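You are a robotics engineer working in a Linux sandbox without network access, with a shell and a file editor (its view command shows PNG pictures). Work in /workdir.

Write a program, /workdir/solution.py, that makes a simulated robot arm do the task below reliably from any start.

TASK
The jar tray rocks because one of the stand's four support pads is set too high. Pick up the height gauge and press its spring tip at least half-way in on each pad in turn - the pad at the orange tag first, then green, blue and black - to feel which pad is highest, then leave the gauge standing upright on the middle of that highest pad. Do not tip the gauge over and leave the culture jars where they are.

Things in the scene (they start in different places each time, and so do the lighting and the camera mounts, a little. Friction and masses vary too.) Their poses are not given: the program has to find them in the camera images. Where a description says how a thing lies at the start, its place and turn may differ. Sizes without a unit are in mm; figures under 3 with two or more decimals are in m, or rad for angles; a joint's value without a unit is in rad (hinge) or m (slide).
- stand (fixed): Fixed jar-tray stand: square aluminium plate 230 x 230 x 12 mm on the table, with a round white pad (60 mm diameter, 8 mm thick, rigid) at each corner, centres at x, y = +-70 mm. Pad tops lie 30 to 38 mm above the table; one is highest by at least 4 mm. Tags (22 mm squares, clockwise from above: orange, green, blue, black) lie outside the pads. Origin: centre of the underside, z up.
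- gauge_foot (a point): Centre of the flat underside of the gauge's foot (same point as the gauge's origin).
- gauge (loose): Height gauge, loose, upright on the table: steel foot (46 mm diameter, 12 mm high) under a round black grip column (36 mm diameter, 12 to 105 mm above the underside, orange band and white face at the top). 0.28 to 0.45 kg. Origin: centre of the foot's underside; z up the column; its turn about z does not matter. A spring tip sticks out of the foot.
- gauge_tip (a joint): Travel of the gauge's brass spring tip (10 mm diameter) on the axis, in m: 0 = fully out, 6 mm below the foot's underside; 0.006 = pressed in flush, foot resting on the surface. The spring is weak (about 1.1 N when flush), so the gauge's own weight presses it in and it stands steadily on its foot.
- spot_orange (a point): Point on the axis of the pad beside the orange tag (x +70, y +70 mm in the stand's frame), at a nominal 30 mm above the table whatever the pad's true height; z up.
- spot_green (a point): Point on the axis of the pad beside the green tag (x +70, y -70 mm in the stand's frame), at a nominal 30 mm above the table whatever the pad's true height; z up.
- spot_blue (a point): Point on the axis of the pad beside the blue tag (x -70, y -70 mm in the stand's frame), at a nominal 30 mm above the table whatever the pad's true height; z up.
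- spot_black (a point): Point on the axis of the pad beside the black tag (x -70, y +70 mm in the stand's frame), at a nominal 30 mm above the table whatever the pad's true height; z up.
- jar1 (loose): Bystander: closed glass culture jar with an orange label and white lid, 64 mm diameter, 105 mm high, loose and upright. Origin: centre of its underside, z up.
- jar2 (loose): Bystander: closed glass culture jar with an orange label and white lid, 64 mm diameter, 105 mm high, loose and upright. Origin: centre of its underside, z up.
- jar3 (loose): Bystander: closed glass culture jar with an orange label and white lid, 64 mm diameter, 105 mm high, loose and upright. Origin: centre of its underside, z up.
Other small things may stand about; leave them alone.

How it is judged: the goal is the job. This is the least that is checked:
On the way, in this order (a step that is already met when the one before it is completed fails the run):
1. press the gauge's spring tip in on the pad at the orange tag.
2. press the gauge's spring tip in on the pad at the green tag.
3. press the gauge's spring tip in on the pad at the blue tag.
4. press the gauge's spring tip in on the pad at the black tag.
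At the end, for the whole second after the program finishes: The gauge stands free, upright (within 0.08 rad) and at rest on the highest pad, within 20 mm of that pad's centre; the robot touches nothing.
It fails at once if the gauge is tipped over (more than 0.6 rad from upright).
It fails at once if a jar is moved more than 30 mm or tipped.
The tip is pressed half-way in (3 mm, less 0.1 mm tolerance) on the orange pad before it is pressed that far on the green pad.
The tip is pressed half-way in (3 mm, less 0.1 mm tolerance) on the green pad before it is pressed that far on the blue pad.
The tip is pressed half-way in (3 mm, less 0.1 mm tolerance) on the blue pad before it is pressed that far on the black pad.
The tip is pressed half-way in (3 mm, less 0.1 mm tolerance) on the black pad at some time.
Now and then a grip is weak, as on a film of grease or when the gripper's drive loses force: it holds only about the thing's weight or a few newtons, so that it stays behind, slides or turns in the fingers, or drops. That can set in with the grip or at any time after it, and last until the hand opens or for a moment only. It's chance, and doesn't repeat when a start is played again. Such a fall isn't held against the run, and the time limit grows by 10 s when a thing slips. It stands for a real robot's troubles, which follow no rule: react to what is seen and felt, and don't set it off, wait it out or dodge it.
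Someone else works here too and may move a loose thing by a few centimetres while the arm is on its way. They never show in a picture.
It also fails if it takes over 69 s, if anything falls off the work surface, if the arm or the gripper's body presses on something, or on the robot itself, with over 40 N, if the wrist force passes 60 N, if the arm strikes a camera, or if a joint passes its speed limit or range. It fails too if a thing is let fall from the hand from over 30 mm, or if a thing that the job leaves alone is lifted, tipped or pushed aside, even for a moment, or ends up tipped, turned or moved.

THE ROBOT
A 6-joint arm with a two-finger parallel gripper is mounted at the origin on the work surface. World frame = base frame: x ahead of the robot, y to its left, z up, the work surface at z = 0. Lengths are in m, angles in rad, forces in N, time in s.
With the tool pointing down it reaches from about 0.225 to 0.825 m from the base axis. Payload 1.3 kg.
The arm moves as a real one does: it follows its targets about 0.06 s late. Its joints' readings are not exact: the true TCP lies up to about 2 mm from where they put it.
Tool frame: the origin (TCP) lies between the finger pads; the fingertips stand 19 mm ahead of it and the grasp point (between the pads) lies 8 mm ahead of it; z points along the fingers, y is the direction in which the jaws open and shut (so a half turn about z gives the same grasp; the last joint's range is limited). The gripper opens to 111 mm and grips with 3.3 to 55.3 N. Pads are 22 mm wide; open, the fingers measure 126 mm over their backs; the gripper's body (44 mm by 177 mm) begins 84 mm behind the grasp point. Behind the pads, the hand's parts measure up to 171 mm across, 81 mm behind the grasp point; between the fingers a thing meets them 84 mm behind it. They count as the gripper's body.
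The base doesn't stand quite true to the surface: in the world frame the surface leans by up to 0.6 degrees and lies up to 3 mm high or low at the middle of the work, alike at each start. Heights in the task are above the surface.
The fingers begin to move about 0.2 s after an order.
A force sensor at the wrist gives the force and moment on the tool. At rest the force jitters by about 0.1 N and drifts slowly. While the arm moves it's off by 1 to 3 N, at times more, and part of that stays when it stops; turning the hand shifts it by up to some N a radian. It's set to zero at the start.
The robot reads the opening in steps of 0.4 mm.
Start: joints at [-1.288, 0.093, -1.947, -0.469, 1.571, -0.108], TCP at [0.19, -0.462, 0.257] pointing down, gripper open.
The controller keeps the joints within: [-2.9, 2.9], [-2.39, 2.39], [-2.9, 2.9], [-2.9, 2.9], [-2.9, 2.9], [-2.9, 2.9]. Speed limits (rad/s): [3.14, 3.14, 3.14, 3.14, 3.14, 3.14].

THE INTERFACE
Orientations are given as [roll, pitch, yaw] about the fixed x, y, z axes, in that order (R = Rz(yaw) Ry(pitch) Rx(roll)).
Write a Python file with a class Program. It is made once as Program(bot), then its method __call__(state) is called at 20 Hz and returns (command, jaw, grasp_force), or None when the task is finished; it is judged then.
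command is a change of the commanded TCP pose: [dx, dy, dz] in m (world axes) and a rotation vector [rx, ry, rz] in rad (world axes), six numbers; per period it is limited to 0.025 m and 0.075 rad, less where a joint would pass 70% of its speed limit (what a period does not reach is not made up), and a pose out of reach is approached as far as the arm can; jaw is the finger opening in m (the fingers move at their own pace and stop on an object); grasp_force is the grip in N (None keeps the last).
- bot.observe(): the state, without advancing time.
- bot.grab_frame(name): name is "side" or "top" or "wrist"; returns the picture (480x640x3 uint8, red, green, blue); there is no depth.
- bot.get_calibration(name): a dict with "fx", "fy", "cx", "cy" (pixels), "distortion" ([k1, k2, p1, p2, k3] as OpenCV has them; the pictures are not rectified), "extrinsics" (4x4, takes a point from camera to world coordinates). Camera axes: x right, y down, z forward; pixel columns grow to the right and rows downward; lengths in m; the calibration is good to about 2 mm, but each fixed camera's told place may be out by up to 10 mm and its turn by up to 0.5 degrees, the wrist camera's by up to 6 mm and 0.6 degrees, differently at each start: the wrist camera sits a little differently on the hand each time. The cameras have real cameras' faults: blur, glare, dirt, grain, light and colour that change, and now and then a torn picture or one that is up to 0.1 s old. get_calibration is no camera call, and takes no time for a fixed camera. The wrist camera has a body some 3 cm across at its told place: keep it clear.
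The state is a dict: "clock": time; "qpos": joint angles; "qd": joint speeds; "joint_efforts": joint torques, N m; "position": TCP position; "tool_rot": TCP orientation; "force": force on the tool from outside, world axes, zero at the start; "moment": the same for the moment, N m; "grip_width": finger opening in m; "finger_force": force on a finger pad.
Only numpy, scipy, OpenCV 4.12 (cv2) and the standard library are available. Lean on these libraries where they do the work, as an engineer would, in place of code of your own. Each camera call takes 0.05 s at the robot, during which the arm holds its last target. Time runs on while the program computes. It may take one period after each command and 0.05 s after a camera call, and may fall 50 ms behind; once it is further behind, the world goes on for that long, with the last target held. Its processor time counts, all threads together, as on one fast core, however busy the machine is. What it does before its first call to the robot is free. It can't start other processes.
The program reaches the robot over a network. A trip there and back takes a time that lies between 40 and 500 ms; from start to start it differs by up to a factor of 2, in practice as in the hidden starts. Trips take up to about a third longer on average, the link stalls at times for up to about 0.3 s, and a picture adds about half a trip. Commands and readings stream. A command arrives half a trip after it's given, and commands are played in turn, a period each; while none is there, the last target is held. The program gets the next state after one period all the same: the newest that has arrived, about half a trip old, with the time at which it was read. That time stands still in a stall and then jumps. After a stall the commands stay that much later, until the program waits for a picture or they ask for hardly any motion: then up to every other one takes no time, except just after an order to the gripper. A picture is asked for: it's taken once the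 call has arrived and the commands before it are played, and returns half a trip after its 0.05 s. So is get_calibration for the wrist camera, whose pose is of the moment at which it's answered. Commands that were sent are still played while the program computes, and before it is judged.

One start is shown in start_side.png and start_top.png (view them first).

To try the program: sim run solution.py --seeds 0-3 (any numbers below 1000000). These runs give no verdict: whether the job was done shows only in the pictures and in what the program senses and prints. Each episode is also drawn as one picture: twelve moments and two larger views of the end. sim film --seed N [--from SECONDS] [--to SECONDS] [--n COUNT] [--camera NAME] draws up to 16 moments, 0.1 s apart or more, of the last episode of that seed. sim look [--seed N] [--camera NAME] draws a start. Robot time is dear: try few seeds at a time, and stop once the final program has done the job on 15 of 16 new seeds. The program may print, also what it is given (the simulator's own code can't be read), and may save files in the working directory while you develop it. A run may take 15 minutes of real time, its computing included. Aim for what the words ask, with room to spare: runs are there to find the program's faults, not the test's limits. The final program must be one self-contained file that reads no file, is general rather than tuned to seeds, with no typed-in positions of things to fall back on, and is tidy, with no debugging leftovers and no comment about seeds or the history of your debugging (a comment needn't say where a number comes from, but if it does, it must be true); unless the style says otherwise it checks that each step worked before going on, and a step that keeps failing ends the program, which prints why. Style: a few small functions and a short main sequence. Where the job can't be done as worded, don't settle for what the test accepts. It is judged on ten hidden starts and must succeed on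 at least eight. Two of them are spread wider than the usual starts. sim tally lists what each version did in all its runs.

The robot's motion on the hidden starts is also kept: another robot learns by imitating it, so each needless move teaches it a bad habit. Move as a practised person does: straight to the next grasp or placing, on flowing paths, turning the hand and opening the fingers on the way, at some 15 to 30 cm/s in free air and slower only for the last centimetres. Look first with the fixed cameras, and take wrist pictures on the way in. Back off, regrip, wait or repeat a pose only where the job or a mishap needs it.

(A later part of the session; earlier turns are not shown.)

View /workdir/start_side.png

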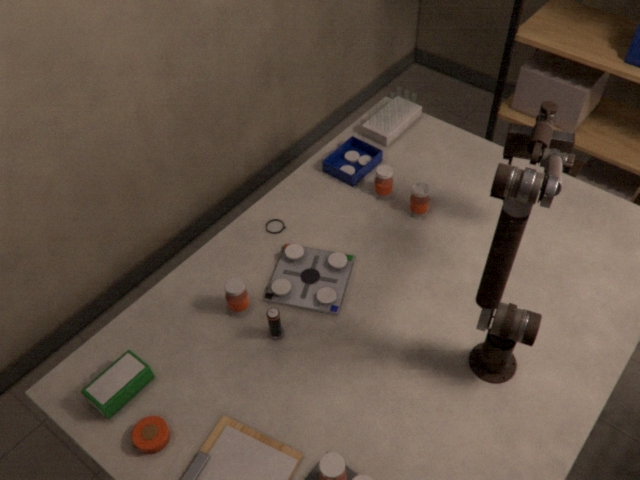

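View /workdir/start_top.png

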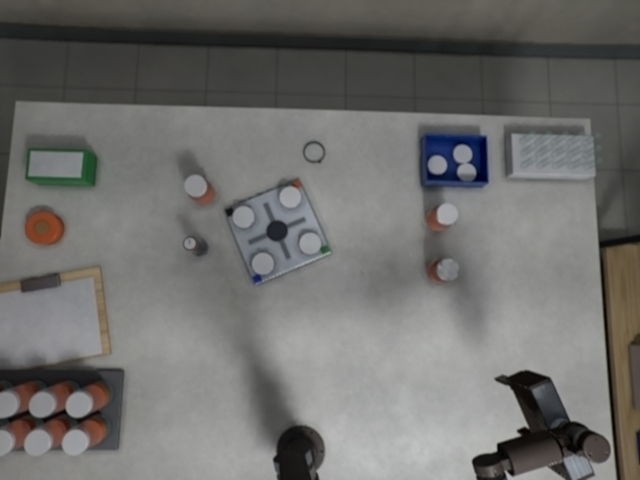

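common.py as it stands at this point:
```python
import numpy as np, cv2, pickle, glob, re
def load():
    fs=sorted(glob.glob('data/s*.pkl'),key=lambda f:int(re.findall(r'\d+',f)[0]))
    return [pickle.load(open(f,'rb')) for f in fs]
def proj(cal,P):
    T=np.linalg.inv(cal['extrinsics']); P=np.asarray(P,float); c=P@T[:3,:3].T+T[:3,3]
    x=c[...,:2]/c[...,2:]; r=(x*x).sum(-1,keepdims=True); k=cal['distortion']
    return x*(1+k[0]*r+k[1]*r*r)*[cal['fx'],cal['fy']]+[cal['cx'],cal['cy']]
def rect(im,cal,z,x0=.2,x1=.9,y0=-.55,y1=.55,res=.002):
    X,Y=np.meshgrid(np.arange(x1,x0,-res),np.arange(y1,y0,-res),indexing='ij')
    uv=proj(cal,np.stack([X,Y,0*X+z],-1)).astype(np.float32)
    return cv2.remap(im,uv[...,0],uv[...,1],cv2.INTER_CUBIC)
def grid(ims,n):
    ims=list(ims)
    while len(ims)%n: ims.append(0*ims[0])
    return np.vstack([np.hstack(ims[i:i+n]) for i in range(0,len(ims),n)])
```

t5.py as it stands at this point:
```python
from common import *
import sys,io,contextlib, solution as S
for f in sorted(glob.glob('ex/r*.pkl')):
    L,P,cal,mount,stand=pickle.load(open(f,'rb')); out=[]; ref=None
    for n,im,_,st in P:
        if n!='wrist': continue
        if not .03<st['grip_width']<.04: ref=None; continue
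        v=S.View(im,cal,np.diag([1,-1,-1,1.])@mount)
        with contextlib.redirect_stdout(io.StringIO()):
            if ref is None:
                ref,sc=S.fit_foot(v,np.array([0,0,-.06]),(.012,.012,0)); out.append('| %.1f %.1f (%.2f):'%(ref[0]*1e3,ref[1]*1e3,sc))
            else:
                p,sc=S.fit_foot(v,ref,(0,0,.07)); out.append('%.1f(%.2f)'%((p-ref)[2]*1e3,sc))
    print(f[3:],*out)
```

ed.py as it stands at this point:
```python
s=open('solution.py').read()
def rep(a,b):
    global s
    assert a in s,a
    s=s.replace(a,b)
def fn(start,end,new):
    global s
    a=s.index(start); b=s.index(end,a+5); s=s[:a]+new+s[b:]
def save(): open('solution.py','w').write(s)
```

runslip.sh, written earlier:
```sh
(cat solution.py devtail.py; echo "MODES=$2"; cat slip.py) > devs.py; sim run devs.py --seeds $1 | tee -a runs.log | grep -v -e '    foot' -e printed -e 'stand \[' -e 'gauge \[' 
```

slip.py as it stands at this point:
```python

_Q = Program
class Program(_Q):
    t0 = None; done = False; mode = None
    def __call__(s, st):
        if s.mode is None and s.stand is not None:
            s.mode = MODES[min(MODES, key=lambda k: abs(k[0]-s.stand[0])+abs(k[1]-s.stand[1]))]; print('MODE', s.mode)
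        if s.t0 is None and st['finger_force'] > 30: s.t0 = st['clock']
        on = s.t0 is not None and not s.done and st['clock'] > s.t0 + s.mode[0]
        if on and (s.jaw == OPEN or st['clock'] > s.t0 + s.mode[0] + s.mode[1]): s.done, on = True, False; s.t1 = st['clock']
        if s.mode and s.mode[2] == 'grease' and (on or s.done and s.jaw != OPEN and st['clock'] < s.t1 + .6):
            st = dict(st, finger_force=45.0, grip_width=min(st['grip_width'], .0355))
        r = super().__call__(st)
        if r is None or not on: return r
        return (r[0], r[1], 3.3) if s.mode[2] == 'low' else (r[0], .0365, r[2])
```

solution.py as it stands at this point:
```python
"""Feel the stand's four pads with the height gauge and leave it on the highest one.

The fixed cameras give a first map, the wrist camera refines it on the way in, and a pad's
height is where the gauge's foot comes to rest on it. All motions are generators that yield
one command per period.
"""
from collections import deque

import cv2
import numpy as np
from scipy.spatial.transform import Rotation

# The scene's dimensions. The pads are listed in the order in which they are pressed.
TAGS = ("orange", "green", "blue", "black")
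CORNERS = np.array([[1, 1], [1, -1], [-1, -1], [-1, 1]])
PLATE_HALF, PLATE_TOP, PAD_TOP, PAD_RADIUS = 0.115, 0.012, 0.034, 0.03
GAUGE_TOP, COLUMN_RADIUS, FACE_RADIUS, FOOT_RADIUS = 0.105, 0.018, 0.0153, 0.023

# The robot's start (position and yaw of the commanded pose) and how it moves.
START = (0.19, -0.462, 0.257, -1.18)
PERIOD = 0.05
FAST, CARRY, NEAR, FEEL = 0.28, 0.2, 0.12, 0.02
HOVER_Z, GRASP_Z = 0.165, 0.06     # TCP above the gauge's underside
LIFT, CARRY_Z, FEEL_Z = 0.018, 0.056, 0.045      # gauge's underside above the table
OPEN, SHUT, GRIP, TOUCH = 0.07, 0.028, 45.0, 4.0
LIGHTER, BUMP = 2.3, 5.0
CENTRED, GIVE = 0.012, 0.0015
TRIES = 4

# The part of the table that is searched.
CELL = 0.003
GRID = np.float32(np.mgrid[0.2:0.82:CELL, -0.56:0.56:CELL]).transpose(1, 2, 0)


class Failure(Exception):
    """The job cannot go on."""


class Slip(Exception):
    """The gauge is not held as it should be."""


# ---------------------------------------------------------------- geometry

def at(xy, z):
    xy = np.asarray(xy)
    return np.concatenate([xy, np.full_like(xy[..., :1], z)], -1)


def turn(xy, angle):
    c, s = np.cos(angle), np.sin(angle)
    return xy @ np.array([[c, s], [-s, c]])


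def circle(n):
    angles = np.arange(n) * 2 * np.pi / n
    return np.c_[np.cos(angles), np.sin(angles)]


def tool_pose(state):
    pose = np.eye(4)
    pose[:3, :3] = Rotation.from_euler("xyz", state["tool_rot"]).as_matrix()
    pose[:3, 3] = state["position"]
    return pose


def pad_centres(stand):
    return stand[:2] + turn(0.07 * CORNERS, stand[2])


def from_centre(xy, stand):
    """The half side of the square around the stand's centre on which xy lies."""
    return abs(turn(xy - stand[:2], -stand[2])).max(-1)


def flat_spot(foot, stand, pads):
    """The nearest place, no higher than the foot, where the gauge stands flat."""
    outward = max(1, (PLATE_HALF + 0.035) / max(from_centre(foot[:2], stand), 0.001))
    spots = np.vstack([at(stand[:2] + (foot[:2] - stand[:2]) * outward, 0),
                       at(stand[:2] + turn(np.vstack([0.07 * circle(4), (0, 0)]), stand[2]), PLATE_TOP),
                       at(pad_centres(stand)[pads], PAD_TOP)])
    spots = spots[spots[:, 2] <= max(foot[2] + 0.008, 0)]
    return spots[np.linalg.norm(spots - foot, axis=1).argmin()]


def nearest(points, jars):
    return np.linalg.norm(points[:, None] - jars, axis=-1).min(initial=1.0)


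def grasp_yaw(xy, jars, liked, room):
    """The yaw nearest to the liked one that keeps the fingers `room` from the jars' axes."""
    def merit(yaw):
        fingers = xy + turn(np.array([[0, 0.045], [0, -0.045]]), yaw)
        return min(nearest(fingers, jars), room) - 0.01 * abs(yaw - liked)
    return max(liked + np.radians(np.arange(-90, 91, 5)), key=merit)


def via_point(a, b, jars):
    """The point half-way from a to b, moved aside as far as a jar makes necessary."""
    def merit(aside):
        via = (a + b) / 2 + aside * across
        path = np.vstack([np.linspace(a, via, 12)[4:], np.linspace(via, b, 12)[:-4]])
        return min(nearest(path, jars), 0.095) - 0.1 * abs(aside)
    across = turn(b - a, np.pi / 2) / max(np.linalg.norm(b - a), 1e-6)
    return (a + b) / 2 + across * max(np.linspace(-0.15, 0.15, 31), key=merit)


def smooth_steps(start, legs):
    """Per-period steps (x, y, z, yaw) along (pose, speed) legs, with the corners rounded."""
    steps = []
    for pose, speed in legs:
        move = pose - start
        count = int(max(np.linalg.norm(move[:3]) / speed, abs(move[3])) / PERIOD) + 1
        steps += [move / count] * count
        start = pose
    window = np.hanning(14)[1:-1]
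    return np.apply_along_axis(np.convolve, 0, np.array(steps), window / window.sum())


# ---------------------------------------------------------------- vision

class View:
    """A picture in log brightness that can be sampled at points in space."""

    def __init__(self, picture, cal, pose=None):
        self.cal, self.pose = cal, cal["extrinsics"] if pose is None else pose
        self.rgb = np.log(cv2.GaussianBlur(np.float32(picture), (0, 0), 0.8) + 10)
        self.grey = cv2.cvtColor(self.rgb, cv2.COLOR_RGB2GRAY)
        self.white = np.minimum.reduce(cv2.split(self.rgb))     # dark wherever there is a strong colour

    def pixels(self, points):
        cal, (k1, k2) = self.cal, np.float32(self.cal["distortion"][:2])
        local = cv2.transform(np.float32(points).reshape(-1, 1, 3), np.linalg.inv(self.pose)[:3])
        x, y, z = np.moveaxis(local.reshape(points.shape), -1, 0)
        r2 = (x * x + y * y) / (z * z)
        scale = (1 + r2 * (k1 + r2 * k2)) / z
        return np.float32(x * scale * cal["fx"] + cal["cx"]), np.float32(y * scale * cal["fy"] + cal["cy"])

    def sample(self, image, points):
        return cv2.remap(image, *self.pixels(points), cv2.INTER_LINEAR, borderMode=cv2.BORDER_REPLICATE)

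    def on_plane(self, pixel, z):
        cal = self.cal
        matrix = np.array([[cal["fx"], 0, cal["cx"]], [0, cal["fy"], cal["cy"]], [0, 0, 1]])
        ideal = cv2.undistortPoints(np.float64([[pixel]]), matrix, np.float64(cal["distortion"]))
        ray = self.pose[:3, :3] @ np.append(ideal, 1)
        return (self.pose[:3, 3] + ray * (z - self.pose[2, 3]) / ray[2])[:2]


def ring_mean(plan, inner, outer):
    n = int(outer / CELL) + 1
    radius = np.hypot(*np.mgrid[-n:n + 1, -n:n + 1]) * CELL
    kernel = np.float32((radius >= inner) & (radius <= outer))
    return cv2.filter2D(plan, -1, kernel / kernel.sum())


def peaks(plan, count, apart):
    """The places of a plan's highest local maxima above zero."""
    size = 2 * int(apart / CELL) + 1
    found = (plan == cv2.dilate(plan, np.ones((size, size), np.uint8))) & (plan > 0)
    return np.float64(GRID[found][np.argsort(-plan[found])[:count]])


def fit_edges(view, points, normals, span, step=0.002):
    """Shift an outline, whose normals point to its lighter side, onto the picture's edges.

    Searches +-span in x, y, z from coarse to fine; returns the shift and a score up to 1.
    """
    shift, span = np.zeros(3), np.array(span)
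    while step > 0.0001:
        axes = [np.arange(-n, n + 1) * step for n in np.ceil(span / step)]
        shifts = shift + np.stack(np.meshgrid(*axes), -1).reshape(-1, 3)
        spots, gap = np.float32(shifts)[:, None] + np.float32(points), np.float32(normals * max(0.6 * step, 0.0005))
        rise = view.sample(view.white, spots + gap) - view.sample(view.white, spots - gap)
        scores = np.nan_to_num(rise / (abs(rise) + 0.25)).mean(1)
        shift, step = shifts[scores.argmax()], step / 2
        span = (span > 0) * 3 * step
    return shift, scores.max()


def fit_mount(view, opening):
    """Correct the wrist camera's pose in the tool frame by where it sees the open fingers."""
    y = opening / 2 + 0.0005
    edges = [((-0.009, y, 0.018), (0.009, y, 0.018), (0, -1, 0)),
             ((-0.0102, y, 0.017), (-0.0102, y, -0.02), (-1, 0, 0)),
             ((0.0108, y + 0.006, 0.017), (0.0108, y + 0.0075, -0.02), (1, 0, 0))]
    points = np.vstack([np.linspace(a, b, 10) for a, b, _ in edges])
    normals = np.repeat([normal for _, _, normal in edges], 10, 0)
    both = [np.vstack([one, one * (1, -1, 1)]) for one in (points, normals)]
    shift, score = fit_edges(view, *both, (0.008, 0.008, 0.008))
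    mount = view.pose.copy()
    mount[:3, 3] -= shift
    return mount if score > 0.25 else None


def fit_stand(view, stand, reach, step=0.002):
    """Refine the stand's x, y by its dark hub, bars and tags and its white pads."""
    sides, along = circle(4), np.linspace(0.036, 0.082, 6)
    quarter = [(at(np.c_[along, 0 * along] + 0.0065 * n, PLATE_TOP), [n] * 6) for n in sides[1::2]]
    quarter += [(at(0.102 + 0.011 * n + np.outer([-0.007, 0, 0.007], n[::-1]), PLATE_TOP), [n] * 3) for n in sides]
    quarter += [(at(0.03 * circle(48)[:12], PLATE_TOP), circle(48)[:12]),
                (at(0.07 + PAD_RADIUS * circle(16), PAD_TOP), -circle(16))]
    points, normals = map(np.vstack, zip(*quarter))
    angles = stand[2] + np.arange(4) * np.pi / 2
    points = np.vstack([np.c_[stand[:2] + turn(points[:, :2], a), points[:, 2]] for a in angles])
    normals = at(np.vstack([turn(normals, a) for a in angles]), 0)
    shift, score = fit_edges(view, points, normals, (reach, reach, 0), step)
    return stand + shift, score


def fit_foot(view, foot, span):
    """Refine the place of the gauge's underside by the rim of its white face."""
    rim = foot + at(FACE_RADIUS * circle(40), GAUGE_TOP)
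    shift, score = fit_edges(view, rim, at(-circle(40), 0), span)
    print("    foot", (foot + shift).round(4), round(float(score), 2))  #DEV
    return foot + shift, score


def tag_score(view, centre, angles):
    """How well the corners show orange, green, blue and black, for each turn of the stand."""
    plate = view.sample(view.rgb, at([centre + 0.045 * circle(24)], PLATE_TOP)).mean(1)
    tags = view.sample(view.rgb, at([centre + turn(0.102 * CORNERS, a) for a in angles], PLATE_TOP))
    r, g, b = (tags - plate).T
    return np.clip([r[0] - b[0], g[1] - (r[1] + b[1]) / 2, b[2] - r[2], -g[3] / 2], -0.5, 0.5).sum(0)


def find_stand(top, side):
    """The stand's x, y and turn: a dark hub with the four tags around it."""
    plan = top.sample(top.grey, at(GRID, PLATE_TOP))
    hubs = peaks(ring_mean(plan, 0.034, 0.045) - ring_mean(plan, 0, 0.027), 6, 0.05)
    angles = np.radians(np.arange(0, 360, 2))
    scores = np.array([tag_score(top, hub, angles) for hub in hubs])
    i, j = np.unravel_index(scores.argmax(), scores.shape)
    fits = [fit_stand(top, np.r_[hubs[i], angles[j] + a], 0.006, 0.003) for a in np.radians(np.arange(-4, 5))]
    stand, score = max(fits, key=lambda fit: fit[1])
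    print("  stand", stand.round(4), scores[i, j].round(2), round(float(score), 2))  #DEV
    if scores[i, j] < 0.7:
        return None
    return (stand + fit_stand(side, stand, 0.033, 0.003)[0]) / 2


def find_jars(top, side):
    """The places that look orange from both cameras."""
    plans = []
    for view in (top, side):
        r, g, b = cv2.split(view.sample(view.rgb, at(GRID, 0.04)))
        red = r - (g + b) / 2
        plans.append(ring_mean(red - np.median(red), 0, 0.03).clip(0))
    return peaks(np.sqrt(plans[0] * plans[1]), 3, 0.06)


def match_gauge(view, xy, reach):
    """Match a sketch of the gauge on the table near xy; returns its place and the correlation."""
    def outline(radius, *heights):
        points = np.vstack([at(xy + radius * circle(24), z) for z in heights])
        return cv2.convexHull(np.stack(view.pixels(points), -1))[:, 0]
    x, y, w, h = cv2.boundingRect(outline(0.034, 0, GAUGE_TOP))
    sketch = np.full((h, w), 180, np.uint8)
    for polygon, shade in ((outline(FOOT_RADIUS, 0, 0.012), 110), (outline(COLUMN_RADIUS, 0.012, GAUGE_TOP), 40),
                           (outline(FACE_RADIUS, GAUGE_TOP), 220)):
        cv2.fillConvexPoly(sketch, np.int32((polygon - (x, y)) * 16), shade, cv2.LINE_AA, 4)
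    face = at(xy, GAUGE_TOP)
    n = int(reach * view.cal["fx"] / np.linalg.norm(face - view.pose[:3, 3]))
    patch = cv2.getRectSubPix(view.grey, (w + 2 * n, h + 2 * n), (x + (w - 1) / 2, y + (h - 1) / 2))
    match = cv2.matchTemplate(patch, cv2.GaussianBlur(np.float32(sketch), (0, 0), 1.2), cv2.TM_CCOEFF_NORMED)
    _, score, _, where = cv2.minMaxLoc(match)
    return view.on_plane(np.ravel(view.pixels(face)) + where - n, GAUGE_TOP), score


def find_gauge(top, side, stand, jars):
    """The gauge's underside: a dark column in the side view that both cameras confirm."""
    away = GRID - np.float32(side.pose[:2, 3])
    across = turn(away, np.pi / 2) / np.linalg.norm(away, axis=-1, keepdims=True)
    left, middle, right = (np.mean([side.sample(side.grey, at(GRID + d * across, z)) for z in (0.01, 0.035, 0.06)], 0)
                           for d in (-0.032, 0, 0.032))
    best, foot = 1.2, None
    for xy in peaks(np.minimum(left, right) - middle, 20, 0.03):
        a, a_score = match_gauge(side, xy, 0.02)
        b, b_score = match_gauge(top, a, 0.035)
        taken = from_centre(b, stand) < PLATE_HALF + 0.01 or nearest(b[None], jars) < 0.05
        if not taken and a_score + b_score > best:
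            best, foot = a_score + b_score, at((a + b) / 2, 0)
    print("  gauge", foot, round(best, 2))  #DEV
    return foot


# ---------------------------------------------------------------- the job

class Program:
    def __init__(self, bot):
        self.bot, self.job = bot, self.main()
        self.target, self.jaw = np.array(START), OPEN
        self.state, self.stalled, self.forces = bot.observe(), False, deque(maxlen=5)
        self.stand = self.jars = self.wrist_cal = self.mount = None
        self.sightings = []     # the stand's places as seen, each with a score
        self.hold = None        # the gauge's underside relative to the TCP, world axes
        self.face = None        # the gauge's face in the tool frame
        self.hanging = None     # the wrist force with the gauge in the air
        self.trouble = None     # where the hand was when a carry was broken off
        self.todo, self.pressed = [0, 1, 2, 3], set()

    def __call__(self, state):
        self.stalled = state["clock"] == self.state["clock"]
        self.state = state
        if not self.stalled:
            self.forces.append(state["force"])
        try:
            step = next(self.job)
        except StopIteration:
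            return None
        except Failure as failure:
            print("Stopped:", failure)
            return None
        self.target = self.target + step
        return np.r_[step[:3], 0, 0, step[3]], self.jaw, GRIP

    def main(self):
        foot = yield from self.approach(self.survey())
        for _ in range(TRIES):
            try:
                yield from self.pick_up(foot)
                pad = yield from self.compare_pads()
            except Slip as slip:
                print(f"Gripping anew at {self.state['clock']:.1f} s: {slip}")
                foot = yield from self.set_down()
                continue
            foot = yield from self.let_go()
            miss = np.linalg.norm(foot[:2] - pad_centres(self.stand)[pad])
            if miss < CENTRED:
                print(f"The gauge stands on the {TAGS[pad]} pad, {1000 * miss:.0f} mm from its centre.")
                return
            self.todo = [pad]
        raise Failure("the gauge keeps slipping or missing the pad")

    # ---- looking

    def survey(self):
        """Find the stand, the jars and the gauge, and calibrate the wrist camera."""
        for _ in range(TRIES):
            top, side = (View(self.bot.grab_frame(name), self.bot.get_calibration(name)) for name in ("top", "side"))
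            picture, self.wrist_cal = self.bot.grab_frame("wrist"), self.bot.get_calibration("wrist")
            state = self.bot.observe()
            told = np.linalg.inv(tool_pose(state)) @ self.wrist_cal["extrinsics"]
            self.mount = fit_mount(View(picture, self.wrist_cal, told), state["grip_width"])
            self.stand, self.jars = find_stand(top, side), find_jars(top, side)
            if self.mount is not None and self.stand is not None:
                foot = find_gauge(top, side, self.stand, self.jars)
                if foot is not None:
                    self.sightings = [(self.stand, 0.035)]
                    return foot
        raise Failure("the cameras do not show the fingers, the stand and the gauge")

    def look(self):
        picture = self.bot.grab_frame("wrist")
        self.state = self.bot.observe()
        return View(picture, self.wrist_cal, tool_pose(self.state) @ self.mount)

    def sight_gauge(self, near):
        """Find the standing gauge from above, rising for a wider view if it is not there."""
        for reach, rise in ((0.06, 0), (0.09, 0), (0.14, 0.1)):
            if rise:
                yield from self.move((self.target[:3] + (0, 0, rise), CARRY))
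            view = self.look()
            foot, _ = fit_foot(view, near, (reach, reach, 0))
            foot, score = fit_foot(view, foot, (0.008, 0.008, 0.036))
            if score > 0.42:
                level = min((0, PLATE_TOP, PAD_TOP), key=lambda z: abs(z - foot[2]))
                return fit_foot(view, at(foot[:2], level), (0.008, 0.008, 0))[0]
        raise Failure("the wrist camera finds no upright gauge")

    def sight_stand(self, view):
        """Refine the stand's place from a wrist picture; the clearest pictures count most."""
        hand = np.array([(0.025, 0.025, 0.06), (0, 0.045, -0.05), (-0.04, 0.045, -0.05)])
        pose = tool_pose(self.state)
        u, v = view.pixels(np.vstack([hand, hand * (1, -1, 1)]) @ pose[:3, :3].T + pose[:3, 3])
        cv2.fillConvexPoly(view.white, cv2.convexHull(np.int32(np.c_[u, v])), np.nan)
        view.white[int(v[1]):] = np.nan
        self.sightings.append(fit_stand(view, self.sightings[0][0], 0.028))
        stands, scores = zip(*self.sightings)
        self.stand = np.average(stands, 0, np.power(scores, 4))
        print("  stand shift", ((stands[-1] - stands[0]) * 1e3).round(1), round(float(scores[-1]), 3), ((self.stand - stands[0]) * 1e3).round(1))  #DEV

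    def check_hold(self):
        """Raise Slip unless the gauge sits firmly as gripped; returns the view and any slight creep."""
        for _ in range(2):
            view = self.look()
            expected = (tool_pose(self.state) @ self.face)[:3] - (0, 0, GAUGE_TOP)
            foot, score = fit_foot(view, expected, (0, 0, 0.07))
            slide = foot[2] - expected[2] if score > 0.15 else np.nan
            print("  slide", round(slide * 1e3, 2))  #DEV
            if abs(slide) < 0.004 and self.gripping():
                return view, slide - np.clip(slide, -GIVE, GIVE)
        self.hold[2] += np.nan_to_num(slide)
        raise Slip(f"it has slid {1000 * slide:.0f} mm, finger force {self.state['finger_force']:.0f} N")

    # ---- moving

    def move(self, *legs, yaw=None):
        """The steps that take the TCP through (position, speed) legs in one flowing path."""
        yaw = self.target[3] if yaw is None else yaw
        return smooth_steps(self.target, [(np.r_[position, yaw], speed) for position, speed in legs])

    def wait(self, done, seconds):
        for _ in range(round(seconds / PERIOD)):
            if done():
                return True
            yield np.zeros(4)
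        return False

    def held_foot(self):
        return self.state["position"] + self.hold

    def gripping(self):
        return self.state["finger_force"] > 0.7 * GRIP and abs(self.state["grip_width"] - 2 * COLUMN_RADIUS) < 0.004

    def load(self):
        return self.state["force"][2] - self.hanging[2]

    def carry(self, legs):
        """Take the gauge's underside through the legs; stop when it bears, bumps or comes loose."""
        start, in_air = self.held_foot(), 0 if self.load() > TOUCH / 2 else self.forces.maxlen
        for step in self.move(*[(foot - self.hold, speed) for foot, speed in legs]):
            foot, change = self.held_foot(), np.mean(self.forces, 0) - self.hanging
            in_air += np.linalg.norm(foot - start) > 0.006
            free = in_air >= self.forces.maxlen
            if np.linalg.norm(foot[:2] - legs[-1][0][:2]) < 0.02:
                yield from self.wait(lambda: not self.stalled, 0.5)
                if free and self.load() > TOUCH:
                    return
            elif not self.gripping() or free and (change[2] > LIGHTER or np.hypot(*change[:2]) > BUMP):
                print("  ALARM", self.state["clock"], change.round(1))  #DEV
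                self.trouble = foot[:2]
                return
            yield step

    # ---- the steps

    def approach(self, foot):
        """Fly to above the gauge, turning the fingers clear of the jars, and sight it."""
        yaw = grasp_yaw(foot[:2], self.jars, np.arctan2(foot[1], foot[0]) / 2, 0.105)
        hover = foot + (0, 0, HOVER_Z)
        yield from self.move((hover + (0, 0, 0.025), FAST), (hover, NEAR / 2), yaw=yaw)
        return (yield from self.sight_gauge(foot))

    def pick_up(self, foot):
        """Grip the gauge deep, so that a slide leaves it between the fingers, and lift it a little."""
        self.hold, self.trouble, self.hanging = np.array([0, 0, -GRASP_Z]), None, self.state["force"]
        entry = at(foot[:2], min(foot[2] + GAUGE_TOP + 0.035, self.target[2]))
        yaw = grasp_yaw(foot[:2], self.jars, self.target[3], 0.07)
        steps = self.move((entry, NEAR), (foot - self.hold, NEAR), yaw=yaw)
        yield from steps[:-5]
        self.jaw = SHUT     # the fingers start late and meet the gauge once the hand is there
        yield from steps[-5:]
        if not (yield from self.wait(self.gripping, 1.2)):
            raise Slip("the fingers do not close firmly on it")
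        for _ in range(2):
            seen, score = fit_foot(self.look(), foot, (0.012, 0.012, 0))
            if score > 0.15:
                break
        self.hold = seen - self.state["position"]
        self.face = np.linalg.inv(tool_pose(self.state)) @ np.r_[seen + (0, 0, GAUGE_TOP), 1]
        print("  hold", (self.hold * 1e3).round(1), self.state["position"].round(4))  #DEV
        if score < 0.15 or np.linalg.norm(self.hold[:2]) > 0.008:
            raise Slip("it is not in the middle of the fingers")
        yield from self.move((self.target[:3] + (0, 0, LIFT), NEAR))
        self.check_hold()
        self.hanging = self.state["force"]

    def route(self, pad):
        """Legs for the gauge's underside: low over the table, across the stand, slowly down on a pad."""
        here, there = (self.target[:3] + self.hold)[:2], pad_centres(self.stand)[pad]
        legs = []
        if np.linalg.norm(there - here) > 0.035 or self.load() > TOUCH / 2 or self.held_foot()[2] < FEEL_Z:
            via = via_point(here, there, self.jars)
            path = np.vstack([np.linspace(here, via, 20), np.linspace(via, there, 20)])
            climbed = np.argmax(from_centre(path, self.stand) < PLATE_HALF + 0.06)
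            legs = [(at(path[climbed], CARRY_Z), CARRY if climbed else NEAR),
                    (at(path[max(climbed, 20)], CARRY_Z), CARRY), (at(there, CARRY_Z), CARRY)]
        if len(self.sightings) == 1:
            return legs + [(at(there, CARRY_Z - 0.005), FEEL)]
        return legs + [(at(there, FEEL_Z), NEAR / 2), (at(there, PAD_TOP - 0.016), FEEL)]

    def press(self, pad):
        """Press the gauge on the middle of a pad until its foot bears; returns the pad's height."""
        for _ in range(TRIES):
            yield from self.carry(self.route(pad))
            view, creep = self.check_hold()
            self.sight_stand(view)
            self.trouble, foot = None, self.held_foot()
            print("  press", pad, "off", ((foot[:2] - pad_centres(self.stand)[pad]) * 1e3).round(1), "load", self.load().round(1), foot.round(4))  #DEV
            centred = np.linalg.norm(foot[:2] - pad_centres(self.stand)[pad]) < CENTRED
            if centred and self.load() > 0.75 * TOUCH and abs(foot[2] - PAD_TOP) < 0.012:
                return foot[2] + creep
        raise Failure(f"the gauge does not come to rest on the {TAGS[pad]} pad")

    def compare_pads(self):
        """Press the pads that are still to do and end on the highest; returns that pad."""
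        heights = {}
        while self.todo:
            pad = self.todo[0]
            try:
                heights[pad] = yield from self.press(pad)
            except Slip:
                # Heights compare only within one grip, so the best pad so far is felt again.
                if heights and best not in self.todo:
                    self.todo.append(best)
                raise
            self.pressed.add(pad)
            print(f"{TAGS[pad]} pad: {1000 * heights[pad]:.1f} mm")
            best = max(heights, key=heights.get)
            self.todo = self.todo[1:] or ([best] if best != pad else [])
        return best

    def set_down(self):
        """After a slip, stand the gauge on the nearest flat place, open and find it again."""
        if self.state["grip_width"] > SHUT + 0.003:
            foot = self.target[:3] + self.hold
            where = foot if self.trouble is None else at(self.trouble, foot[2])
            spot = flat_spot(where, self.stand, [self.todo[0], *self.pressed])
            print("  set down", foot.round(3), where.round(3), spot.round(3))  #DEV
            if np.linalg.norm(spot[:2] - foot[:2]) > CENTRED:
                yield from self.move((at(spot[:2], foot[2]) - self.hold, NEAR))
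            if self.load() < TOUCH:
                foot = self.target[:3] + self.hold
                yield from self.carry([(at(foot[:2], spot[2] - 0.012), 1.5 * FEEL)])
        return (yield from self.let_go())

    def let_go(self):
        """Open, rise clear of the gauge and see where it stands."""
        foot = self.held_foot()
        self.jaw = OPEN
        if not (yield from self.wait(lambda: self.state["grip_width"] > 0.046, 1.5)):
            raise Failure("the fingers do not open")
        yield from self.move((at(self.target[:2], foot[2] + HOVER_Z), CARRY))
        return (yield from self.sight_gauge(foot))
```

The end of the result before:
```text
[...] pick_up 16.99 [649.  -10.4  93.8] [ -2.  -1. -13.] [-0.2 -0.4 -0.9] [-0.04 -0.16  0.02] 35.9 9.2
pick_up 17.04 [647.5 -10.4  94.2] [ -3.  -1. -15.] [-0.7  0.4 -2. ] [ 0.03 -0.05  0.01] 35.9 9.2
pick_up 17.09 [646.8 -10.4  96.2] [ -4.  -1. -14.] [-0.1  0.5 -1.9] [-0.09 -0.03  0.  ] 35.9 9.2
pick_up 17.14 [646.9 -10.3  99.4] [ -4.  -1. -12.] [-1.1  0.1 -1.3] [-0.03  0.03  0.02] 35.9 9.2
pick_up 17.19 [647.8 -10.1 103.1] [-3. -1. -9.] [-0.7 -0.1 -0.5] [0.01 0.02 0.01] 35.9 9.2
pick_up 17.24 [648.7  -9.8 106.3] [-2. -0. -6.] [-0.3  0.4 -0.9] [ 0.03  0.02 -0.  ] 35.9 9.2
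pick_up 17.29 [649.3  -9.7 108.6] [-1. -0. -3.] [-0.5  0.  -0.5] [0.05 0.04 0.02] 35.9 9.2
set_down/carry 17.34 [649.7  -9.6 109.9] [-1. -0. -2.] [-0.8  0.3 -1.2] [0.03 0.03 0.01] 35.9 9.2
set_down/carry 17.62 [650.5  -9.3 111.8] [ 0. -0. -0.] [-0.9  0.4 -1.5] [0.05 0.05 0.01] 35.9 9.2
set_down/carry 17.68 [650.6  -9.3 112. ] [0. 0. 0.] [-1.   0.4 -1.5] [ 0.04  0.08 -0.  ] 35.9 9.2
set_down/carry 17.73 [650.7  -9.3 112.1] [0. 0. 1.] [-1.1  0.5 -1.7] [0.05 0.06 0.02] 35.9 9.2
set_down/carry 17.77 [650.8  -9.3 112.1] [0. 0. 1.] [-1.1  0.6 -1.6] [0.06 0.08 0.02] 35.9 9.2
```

```bash
cd /workdir; cat > t5.py <<'E'
from common import *
import sys,io,contextlib, solution as S
def fit(v,foot,span,step):
    a=np.radians(np.linspace(-85,85,40)); d=np.c_[np.cos(a),np.sin(a)]
    sh,sc=S.fit_edges(v,foot+S.at(S.FACE_RADIUS*d,.105),S.at(-d,0),span,step); return foot+sh,sc
for f in sorted(glob.glob('ex/r*.pkl')):
    L,P,cal,mount,stand=pickle.load(open(f,'rb')); out=[]; ref=None
    for n,im,_,st in P:
        if n!='wrist': continue
        if not .03<st['grip_width']<.04: ref=None; continue
        v=S.View(im,cal,np.diag([1,-1,-1,1.])@mount)
        if ref is None:
            r2,sc=fit(v,np.array([0,0,-.0605]),(.012,.003,0),.001)
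            ref,sc3=fit(v,r2,(.003,.002,.004),.0005); out.append('| %.1f %.1f (%.2f) dz%.1f (%.2f):'%(r2[0]*1e3,r2[1]*1e3,sc,(ref-r2)[2]*1e3,sc3))
        else:
            p,sc=fit(v,ref,(0,0,.07),.001); out.append('%.1f(%.2f)'%((p-ref)[2]*1e3,sc))
    print(f[3:],*out)
E
python3 t5.py
```

```text
r2207377.pkl | -7.1 0.1 (0.85) dz-0.3 (0.85): 0.3(0.87) -0.4(0.86) -0.1(0.86) -0.1(0.85) 0.3(0.86) -0.4(0.87)
r2207390.pkl | -3.0 0.1 (0.81) dz-0.3 (0.81):
r2207402.pkl | -4.8 0.5 (0.69) dz-0.3 (0.69): -0.8(0.81) -1.4(0.81) -1.3(0.78) -1.0(0.77) -1.1(0.82) -1.4(0.81)
r2207403.pkl | -3.4 1.0 (0.81) dz-0.8 (0.81): 0.3(0.80) 0.1(0.80) -0.5(0.81) -0.8(0.81) -0.8(0.80) -0.6(0.81)
r2209486.pkl | -1.8 0.5 (0.79) dz-3.1 (0.80): 0.0(0.81) 0.1(0.81) -0.4(0.80) -0.5(0.80) -1.1(0.81) -1.1(0.81) -1.5(0.81) -2.0(0.80)
r2209494.pkl | -2.9 0.2 (0.80) dz-2.6 (0.81): 0.1(0.81) -0.1(0.83) -0.9(0.82) -0.8(0.81) -0.9(0.78) -0.6(0.83) -0.9(0.82)
r2209496.pkl | -1.6 -0.2 (0.79) dz-2.6 (0.80): 0.0(0.82) 0.0(0.82) -0.9(0.82) -1.0(0.81) -0.4(0.80) -0.8(0.79) -0.5(0.81) -0.5(0.78)
r2209727.pkl | -7.8 -0.1 (0.83) dz-2.4 (0.84): 0.1(0.80) 0.0(0.85) -0.4(0.85) -0.9(0.85) -1.0(0.85) | 0.1 0.0 (0.86) dz-0.4 (0.86): 1.0(0.86) -0.8(0.85) -0.8(0.84) -0.3(0.83) 0.4(0.84) | -0.4 -0.5 (0.81) dz-4.1 (0.86): 0.0(0.86) -0.5(0.86) -1.1(0.86) -1.6(0.85) | -0.1 -0.4 (0.85) dz-3.3 (0.86): 0.3(0.87) -0.3(0.86) -0.8(0.87) -1.3(0.87)
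r2211113.pkl | -0.6 0.2 (0.80) dz-3.4 (0.82): 0.0(0.82) 0.1(0.84) -0.8(0.85) -0.8(0.85) -1.3(0.85) -0.5(0.84)
r2211145.pkl | -0.5 0.2 (0.74) dz-2.8 (0.75): 0.0(0.75) -0.4(0.78) -1.0(0.76) -1.5(0.70) -1.0(0.72) -2.3(0.71) -1.8(0.73)
r2211160.pkl | -2.4 -0.1 (0.84) dz-2.0 (0.85): 0.0(0.85) 0.0(0.87) -0.6(0.86) -0.6(0.85) -0.4(0.86) -0.3(0.86) 0.3(0.87)
r2211163.pkl | -0.1 0.4 (0.77) dz-2.8 (0.78): 0.0(0.78) 0.0(0.78) -0.6(0.79) -0.6(0.79) -0.9(0.81) -1.1(0.81) -0.6(0.78)
r2211411.pkl | 0.2 0.5 (0.84) dz-0.4 (0.84): 0.1(0.83) 0.1(0.84) -0.4(0.84) -1.1(0.85) -1.0(0.83) -1.0(0.83) -0.9(0.83)
r2211441.pkl | -0.5 0.1 (0.82) dz-3.1 (0.83): 0.3(0.83) 0.5(0.83) -1.0(0.83) -0.8(0.84) -0.9(0.82) -0.9(0.82) -0.4(0.82)
r2211450.pkl | -1.0 0.4 (0.75) dz-3.5 (0.77): 0.1(0.77) 0.3(0.74) -0.3(0.75) -0.8(0.75) -0.4(0.74) 0.0(0.76) -0.8(0.74)
r2211474.pkl | 0.2 -0.5 (0.80) dz-2.6 (0.81): -0.1(0.82) 0.1(0.87) 0.1(0.87) 0.1(0.87) 0.0(0.86) 0.0(0.84) 0.1(0.86)
r2212509.pkl | -0.6 0.1 (0.74) dz-2.9 (0.75): 0.0(0.75) -0.4(0.78) -1.0(0.78) -67.1(0.49) 12.6(0.23)
r2212633.pkl | -0.1 0.4 (0.78) dz-3.1 (0.78): -19.0(0.77) -18.8(0.78) | -0.8 0.4 (0.77) dz-3.3 (0.78): 0.0(0.78) 0.0(0.79) -0.6(0.78) 0.0(0.79) -0.6(0.81) 0.5(0.81) 1.5(0.79)
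r2212664.pkl | -0.4 0.2 (0.80) dz-3.6 (0.82): 0.0(0.82) -61.1(0.70) -56.5(0.36) | -4.4 0.1 (0.77) dz-4.3 (0.81): 0.6(0.78) -7.9(0.70) -7.9(0.69) | -0.4 -0.1 (0.82) dz-4.0 (0.85): -0.1(0.85) -0.1(0.85) -0.4(0.85) -0.6(0.85) -0.6(0.86) -0.9(0.86)
r2212726.pkl | 0.2 0.5 (0.83) dz-0.3 (0.83): 0.6(0.84) 0.5(0.84) -0.5(0.84) -5.4(0.44) -12.5(0.66) | 0.4 0.2 (0.83) dz-4.1 (0.84): -17.0(0.83) -17.2(0.83) | 0.4 0.2 (0.83) dz-3.9 (0.84): -0.1(0.85) -0.8(0.84) -1.4(0.83) -1.4(0.83) -0.6(0.84) -0.8(0.84)
```

```bash
cd /workdir; python3 - <<'E'
from ed import *
fn("def fit_foot(","def tag_score",'''def fit_foot(view, foot, span):
    """Refine the place of the gauge's underside by the rim of its white face."""
    rim = foot + at(FACE_RADIUS * circle(40), GAUGE_TOP)
    shift, score = fit_edges(view, rim, at(-circle(40), 0), span)
    print("    foot", (foot + shift).round(4), round(float(score), 2))  #DEV
    return foot + shift, score


def fit_held_foot(view, foot, span, yaw):
    """The same between the fingers, where the hand hides the far half of the rim."""
    angles = yaw + np.linspace(-1.5, 1.5, 40)
    arc = np.c_[np.cos(angles), np.sin(angles)]
    shift, score = fit_edges(view, foot + at(FACE_RADIUS * arc, GAUGE_TOP), at(-arc, 0), span, 0.001)
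    print("    held", (foot + shift).round(4), round(float(score), 2))  #DEV
    return foot + shift, score


''')
fn("    def sight_gauge(","    def sight_stand(",'''    def sight_gauge(self, near, levels):
        """Find the gauge standing on one of the levels, rising for a wider view if it is not there."""
        for reach, rise in ((0.06, 0), (0.09, 0), (0.14, 0.1)):
            if rise:
                yield from self.move((self.target[:3] + (0, 0, rise), CARRY))
            view = self.look()
            foot, score = max((fit_foot(view, at(near[:2], z), (reach, reach, 0)) for z in levels), key=lambda fit: fit[1])
            if score > SEEN:
                return foot
        raise Failure("the wrist camera finds no upright gauge")

    def sight_between_fingers(self, near):
        """The gauge's underside, if the gauge stands between the fingers at about that place."""
        for _ in range(2):
            view = self.look()
            foot, score = fit_held_foot(view, near, (0.012, 0.012, 0), self.target[3])
            if score > SEEN:
                exact, _ = fit_held_foot(view, foot, (0.003, 0.003, 0.004), self.target[3])
                self.face = np.linalg.inv(tool_pose(self.state)) @ np.r_[exact + (0, 0, GAUGE_TOP), 1]
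                return foot
        return None

''')
fn("    def check_hold(","    # ---- moving",'''    def check_hold(self):
        """Raise Slip unless the gauge sits firmly as gripped; returns the view and any slight slide."""
        for _ in range(2):
            view = self.look()
            expected = (tool_pose(self.state) @ self.face)[:3] - (0, 0, GAUGE_TOP)
            foot, score = fit_held_foot(view, expected, (0, 0, 0.07), self.target[3])
            slide = foot[2] - expected[2] if score > SEEN else np.nan
            print("  slide", round(slide * 1e3, 2), round(float(score), 2))  #DEV
            if abs(slide) < 0.004 and self.gripping():
                return view, slide
        self.hold[2] += np.nan_to_num(slide)
        raise Slip(f"it has slid {1000 * slide:.0f} mm, finger force {self.state['finger_force']:.0f} N")

''')
rep("return foot[2] + creep","return foot[2] + slide + GIVE * self.load()")
rep("view, creep =","view, slide =")
rep("CENTRED, GIVE = 0.012, 0.0015","CENTRED, GIVE, SEEN = 0.012, 0.00008, 0.45")
rep("self.sight_gauge(foot))\n\n    def pick_up","self.sight_gauge(foot, [0]))\n\n    def pick_up")
fn("    def pick_up(","    def route(",'''    def pick_up(self, foot):
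        """Grip the gauge deep, so that a slide leaves it between the fingers, and lift it a little."""
        self.hold, self.trouble, self.hanging = np.array([0, 0, -GRASP_Z]), None, self.state["force"]
        entry = at(foot[:2], min(foot[2] + GAUGE_TOP + 0.035, self.target[2]))
        yaw = grasp_yaw(foot[:2], self.jars, self.target[3], 0.07)
        steps = self.move((entry, NEAR), (foot - self.hold, NEAR), yaw=yaw)
        for i, step in enumerate(steps):
            if self.load() > 2 * TOUCH:
                raise Slip("a finger has met something on the way down")
            if i == len(steps) - 5:     # the fingers start late and meet the gauge once the hand is there
                self.jaw = SHUT
            yield step
        yield from self.wait(self.gripping, 1.2)
        foot = self.sight_between_fingers(foot)
        if foot is None or np.linalg.norm((foot - self.state["position"])[:2]) > 0.009 or not self.gripping():
            raise Slip("it is not firmly in the middle of the fingers")
        self.hold = foot - self.state["position"]
        print("  hold", (self.hold * 1e3).round(1), self.state["position"].round(4))  #DEV
        yield from self.move((self.target[:3] + (0, 0, LIFT), NEAR))
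        self.check_hold()
        self.hanging = self.state["force"]

''')
fn("    def compare_pads(","    def set_down(",'''    def compare_pads(self):
        """Press the pads that are still to do and end on the highest; returns that pad."""
        heights = {}    # they compare only within one grip, so after a slip the best pad is felt again
        if self.best is not None and self.best not in self.todo:
            self.todo.append(self.best)
        while self.todo:
            pad = self.todo[0]
            heights[pad] = yield from self.press(pad)
            print(f"{TAGS[pad]} pad: {1000 * heights[pad]:.1f} mm")
            self.pressed.add(pad)
            self.best = max(heights, key=heights.get)
            self.todo = self.todo[1:] or ([self.best] if self.best != pad else [])

''')
rep("; returns that pad.",".")
rep("self.todo, self.pressed = [0, 1, 2, 3], set()","self.todo, self.pressed, self.best = [0, 1, 2, 3], set(), None")
fn("    def main(","    # ---- looking",'''    def main(self):
        foot = yield from self.approach(self.survey())
        for _ in range(TRIES):
            try:
                yield from self.pick_up(foot)
                yield from self.compare_pads()
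            except Slip as slip:
                print(f"Gripping the gauge anew at {self.state['clock']:.1f} s: {slip}.")
                foot = yield from self.recover()
                continue
            yield from self.let_go()
            foot = yield from self.withdraw()
            miss = np.linalg.norm(foot[:2] - pad_centres(self.stand)[self.best])
            if miss < 1.25 * CENTRED:
                print(f"The gauge stands on the {TAGS[self.best]} pad, {1000 * miss:.0f} mm from its centre.")
                return
        raise Failure("the gauge keeps slipping or missing the pad")

''')
import ed
ed.s=ed.s[:ed.s.index("    def set_down(")]+'''    def recover(self):
        """After a slip, stand the gauge on the nearest flat place, open and find it again."""
        if self.jaw == SHUT and self.state["grip_width"] > SHUT + 0.003:
            foot = self.target[:3] + self.hold
            where = foot if self.trouble is None else at(self.trouble, foot[2])
            spot = flat_spot(where, self.stand, [*self.todo[:1], *self.pressed])
            print("  set down", foot.round(3), where.round(3), spot.round(3))  #DEV
            if np.linalg.norm(spot[:2] - foot[:2]) > CENTRED:
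                foot = at(spot[:2], foot[2])
                yield from self.move((foot - self.hold, NEAR))
            if foot[2] > spot[2] + 0.005 and self.load() < TOUCH:
                yield from self.carry([(at(foot[:2], spot[2] - 0.01), 1.5 * FEEL)])
            yield from self.let_go()
            foot = self.sight_between_fingers(at(foot[:2], spot[2]))
            if foot is not None:
                return foot
        self.jaw = OPEN
        return (yield from self.withdraw())

    def let_go(self):
        self.jaw = OPEN
        if not (yield from self.wait(lambda: self.state["grip_width"] > 0.046, 1.5)):
            raise Failure("the fingers do not open")

    def withdraw(self):
        """Rise clear of the gauge and see where it stands."""
        yield from self.move((at(self.target[:2], PAD_TOP + HOVER_Z), CARRY))
        return (yield from self.sight_gauge(self.target, (0, PLATE_TOP, PAD_TOP)))
'''
rep("""        taken = from_centre(b, stand) < PLATE_HALF + 0.01 or nearest(b[None], jars) < 0.05
""","""        xy = (a + b) / 2
        taken = from_centre(xy, stand) < PLATE_HALF + 0.005 or nearest(xy[None], jars) < 0.05
""")
rep("at((a + b) / 2, 0)","at(xy, 0)")
save()
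E
python3 - <<'E'
from common import *
for f in sorted(glob.glob('ex/r2211*.pkl')):
    L=pickle.load(open(f,'rb'))[0]
    i=[k for k,l in enumerate(L) if 'carry' in l['tag']][0]; h=L[i+1]['force']
    F=np.array([l['force'] for l in L])-h
    m=np.array([F[k-4:k+1].mean(0) for k in range(i,len(L)) if 'carry' in L[k]['tag'] and L[k-4]['position'][2]>.103 and L[k]['position'][2]>.108])
    print(f,(L[i-30]['force'][2]-h[2]).round(1),m[:,2].max().round(1),np.median(m[:,2]).round(1),np.hypot(m[:,0],m[:,1]).max().round(1))
E
sed -i 's/return (r\[0\], r\[1\], 3.3) if/return (r[0], r[1], 3.3) if/' slip.py
sh runslip.sh 6-9 "{(.501,-.142):(5.6,.35,'grease'),(.59,.07):(8.3,.15,'grease'),(.533,-.018):(2.3,.3,'grease'),(.513,.022):(3,99,'low')}" | grep -v -e '    held' -e 'stand shift'
```

```text
ex/r2211113.pkl 2.8 1.4 0.0 2.3
ex/r2211145.pkl 4.3 0.9 -0.2 2.5
ex/r2211160.pkl 3.7 0.8 -0.1 1.4
ex/r2211163.pkl 4.4 1.3 0.4 1.9
ex/r2211411.pkl 2.5 1.3 -0.2 1.3
ex/r2211441.pkl 3.2 0.8 -0.1 2.3
ex/r2211450.pkl 2.6 1.5 0.1 1.4
ex/r2211474.pkl 2.6 0.9 -0.1 1.8
seed 6: ran (36.63 s, 0.17 s of it while the program computed)
  peaks (forces smoothed over 0.04 s; joint_speed as a share of its limit): {'wrist_N': 24.28, 'joint_speed': 0.44}
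    MODE (5.6, 0.35, 'grease')
      hold [ -0.7   0.1 -60.7] [0.5284 0.2392 0.0607]
      slide 0.0 0.75
      slide -0.5 0.78
      press 0 off [ 2.4 -2.7] load -0.3 [ 0.6055 -0.1421  0.0515]
      slide -0.88 0.78
      press 0 off [ 2.3 -1.5] load 9.2 [ 0.6057 -0.1401  0.0328]
    orange pad: 32.6 mm
      slide -34.88 0.52
      slide -34.88 0.51
    Gripping the gauge anew at 14.1 s: it has slid -35 mm, finger force 45 N.
      set down [ 0.504 -0.238 -0.003] [ 0.504 -0.238 -0.003] [ 0.504 -0.351  0.   ]
      hold [ -1.5   0.9 -60.8] [ 0.5484 -0.3366  0.0608]
      slide -0.13 0.74
      slide -0.63 0.76
      press 1 off [ 2.4 -3.9] load 11.0 [ 0.5072 -0.239   0.0297]
    green pad: 30.0 mm
      slide -1.0 0.75
      press 2 off [ 3.7 -0.4] load 15.7 [ 0.4097 -0.1373  0.0361]
    blue pad: 36.4 mm
      slide -1.13 0.73
      press 3 off [ 4.7 -0.6] load 15.4 [ 0.5091 -0.0387  0.029 ]
    black pad: 29.1 mm
      slide -1.38 0.73
      press 0 off [ 3.4 -0.7] load 12.2 [ 0.6068 -0.1377  0.031 ]
    orange pad: 30.6 mm
      slide -0.75 0.75
      press 2 off [ 2.7 -1.4] load 12.5 [ 0.4082 -0.1386  0.0361]
    blue pad: 36.4 mm
    The gauge stands on the blue pad, 3 mm from its centre.
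    LOG ex/r2214481.pkl
seed 7: ran (20.93 s, 0.4 s of it while the program computed)
  peaks (forces smoothed over 0.04 s; joint_speed as a share of its limit): {'wrist_N': 6.21, 'joint_speed': 0.3}
    MODE (8.3, 0.15, 'grease')
      hold [  0.2   0.6 -60.6] [0.4511 0.2842 0.0606]
      slide -18.38 0.8
      slide -18.25 0.82
    Gripping the gauge anew at 7.4 s: it has slid -18 mm, finger force 9 N.
      set down [ 0.451  0.285 -0.001] [ 0.451  0.285 -0.001] [0.451 0.285 0.   ]
      hold [ -0.7   0.3 -60.9] [0.4515 0.2842 0.0609]
      slide 0.0 0.84
      slide 0.0 0.85
      press 0 off [2.2 0.1] load 0.2 [ 0.6527 -0.0071  0.0513]
      slide 0.0 0.84
      press 0 off [ 2.4 -0.3] load 7.5 [ 0.653  -0.0075  0.0325]
    orange pad: 33.1 mm
      ALARM 15.0417 [ 0.5 -0.   3.3]
      slide nan 0.12
      slide nan 0.19
    Gripping the gauge anew at 15.3 s: it has slid nan mm, finger force 44 N.
      set down [0.596 0.001 0.056] [ 0.614 -0.003  0.056] [ 0.651 -0.007  0.034]
    Stopped: the wrist camera finds no upright gauge
    LOG ex/r2214394.pkl
seed 8: ran (27.86 s, 0.12 s of it while the program computed)
  peaks (forces smoothed over 0.04 s; joint_speed as a share of its limit): {'wrist_N': 11.58, 'joint_speed': 0.31}; upsets: ['gauge was moved 16 mm at 3.8 s']
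    MODE (2.3, 0.3, 'grease')
      hold [ -0.7  -0.1 -60.8] [0.5119 0.3188 0.0608]
      slide -17.25 0.82
      slide -17.25 0.82
    Gripping the gauge anew at 7.7 s: it has slid -17 mm, finger force 10 N.
      set down [ 0.511  0.319 -0.   ] [ 0.511  0.319 -0.   ] [0.511 0.319 0.   ]
    Gripping the gauge anew at 9.1 s: it is not firmly in the middle of the fingers.
      set down [0.51  0.318 0.   ] [0.51  0.318 0.   ] [0.51  0.318 0.   ]
      hold [ -0.3  -0.  -60.4] [0.5108 0.3176 0.0604]
      slide 0.0 0.83
      slide 0.25 0.83
      press 0 off [  0.  -10.6] load 0.1 [0.4454 0.027  0.053 ]
      slide -0.75 0.83
      press 0 off [3.7 0.4] load 15.0 [0.4496 0.038  0.0313]
    orange pad: 31.7 mm
      slide -0.63 0.84
      press 1 off [3.9 0. ] load 11.5 [0.5856 0.0715 0.0319]
    green pad: 32.2 mm
      slide -0.63 0.83
      press 2 off [ 4.3 -1.3] load 11.5 [ 0.6198 -0.0657  0.0387]
    blue pad: 39.0 mm
      slide -0.25 0.82
      press 3 off [ 2.4 -0.7] load 11.7 [ 0.4831 -0.0989  0.0315]
    black pad: 32.2 mm
      slide 0.13 0.82
      press 2 off [3.8 1.8] load 5.7 [ 0.6203 -0.0625  0.0388]
    blue pad: 39.3 mm
    The gauge stands on the blue pad, 2 mm from its centre.
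    LOG ex/r2214438.pkl
seed 9: ran (29.6 s, 0.11 s of it while the program computed)
  peaks (forces smoothed over 0.04 s; joint_speed as a share of its limit): {'wrist_N': 10.28, 'joint_speed': 0.27}; upsets: ['gauge was moved 22 mm at 3.7 s']
    MODE (3, 99, 'low')
      hold [ -1.4   0.1 -60.8] [0.4476 0.3345 0.0608]
      slide 0.0 0.77
      slide 0.0 0.75
      slide -0.13 0.75
    Gripping the gauge anew at 10.1 s: it has slid -0 mm, finger force 3 N.
      set down [0.422 0.09  0.051] [0.422 0.09  0.051] [0.422 0.09  0.034]
      hold [ -0.3   1.2 -60.1] [0.4235 0.0891 0.0941]
      slide 0.13 0.76
      slide 0.25 0.76
      press 0 off [ 2.9 15.7] load 0.1 [0.424  0.0903 0.0527]
      slide -1.0 0.74
      press 0 off [3.5 0.1] load 14.1 [0.4253 0.075  0.0339]
    orange pad: 34.0 mm
      slide -0.75 0.68
      press 1 off [3.  0.2] load 9.3 [0.5627 0.0994 0.0275]
    green pad: 27.5 mm
      slide -0.88 0.77
      press 2 off [3.7 0. ] load 12.1 [ 0.5876 -0.0386  0.0285]
    blue pad: 28.6 mm
      slide -0.88 0.76
      press 3 off [ 3.6 -0.6] load 13.2 [ 0.45   -0.0634  0.0268]
    black pad: 26.9 mm
      slide -1.13 0.74
      press 0 off [4.  0.4] load 14.2 [0.4262 0.0755 0.0339]
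    orange pad: 33.9 mm
    The gauge stands on the orange pad, 6 mm from its centre.
    LOG ex/r2214415.pkl
seed 6 drawn, picture: /workdir/pics/film_41_6.png
seed 7 drawn, picture: /workdir/pics/film_41_7.png
seed 8 drawn, picture: /workdir/pics/film_41_8.png
seed 9 drawn, picture: /workdir/pics/film_41_9.png
4 run
```

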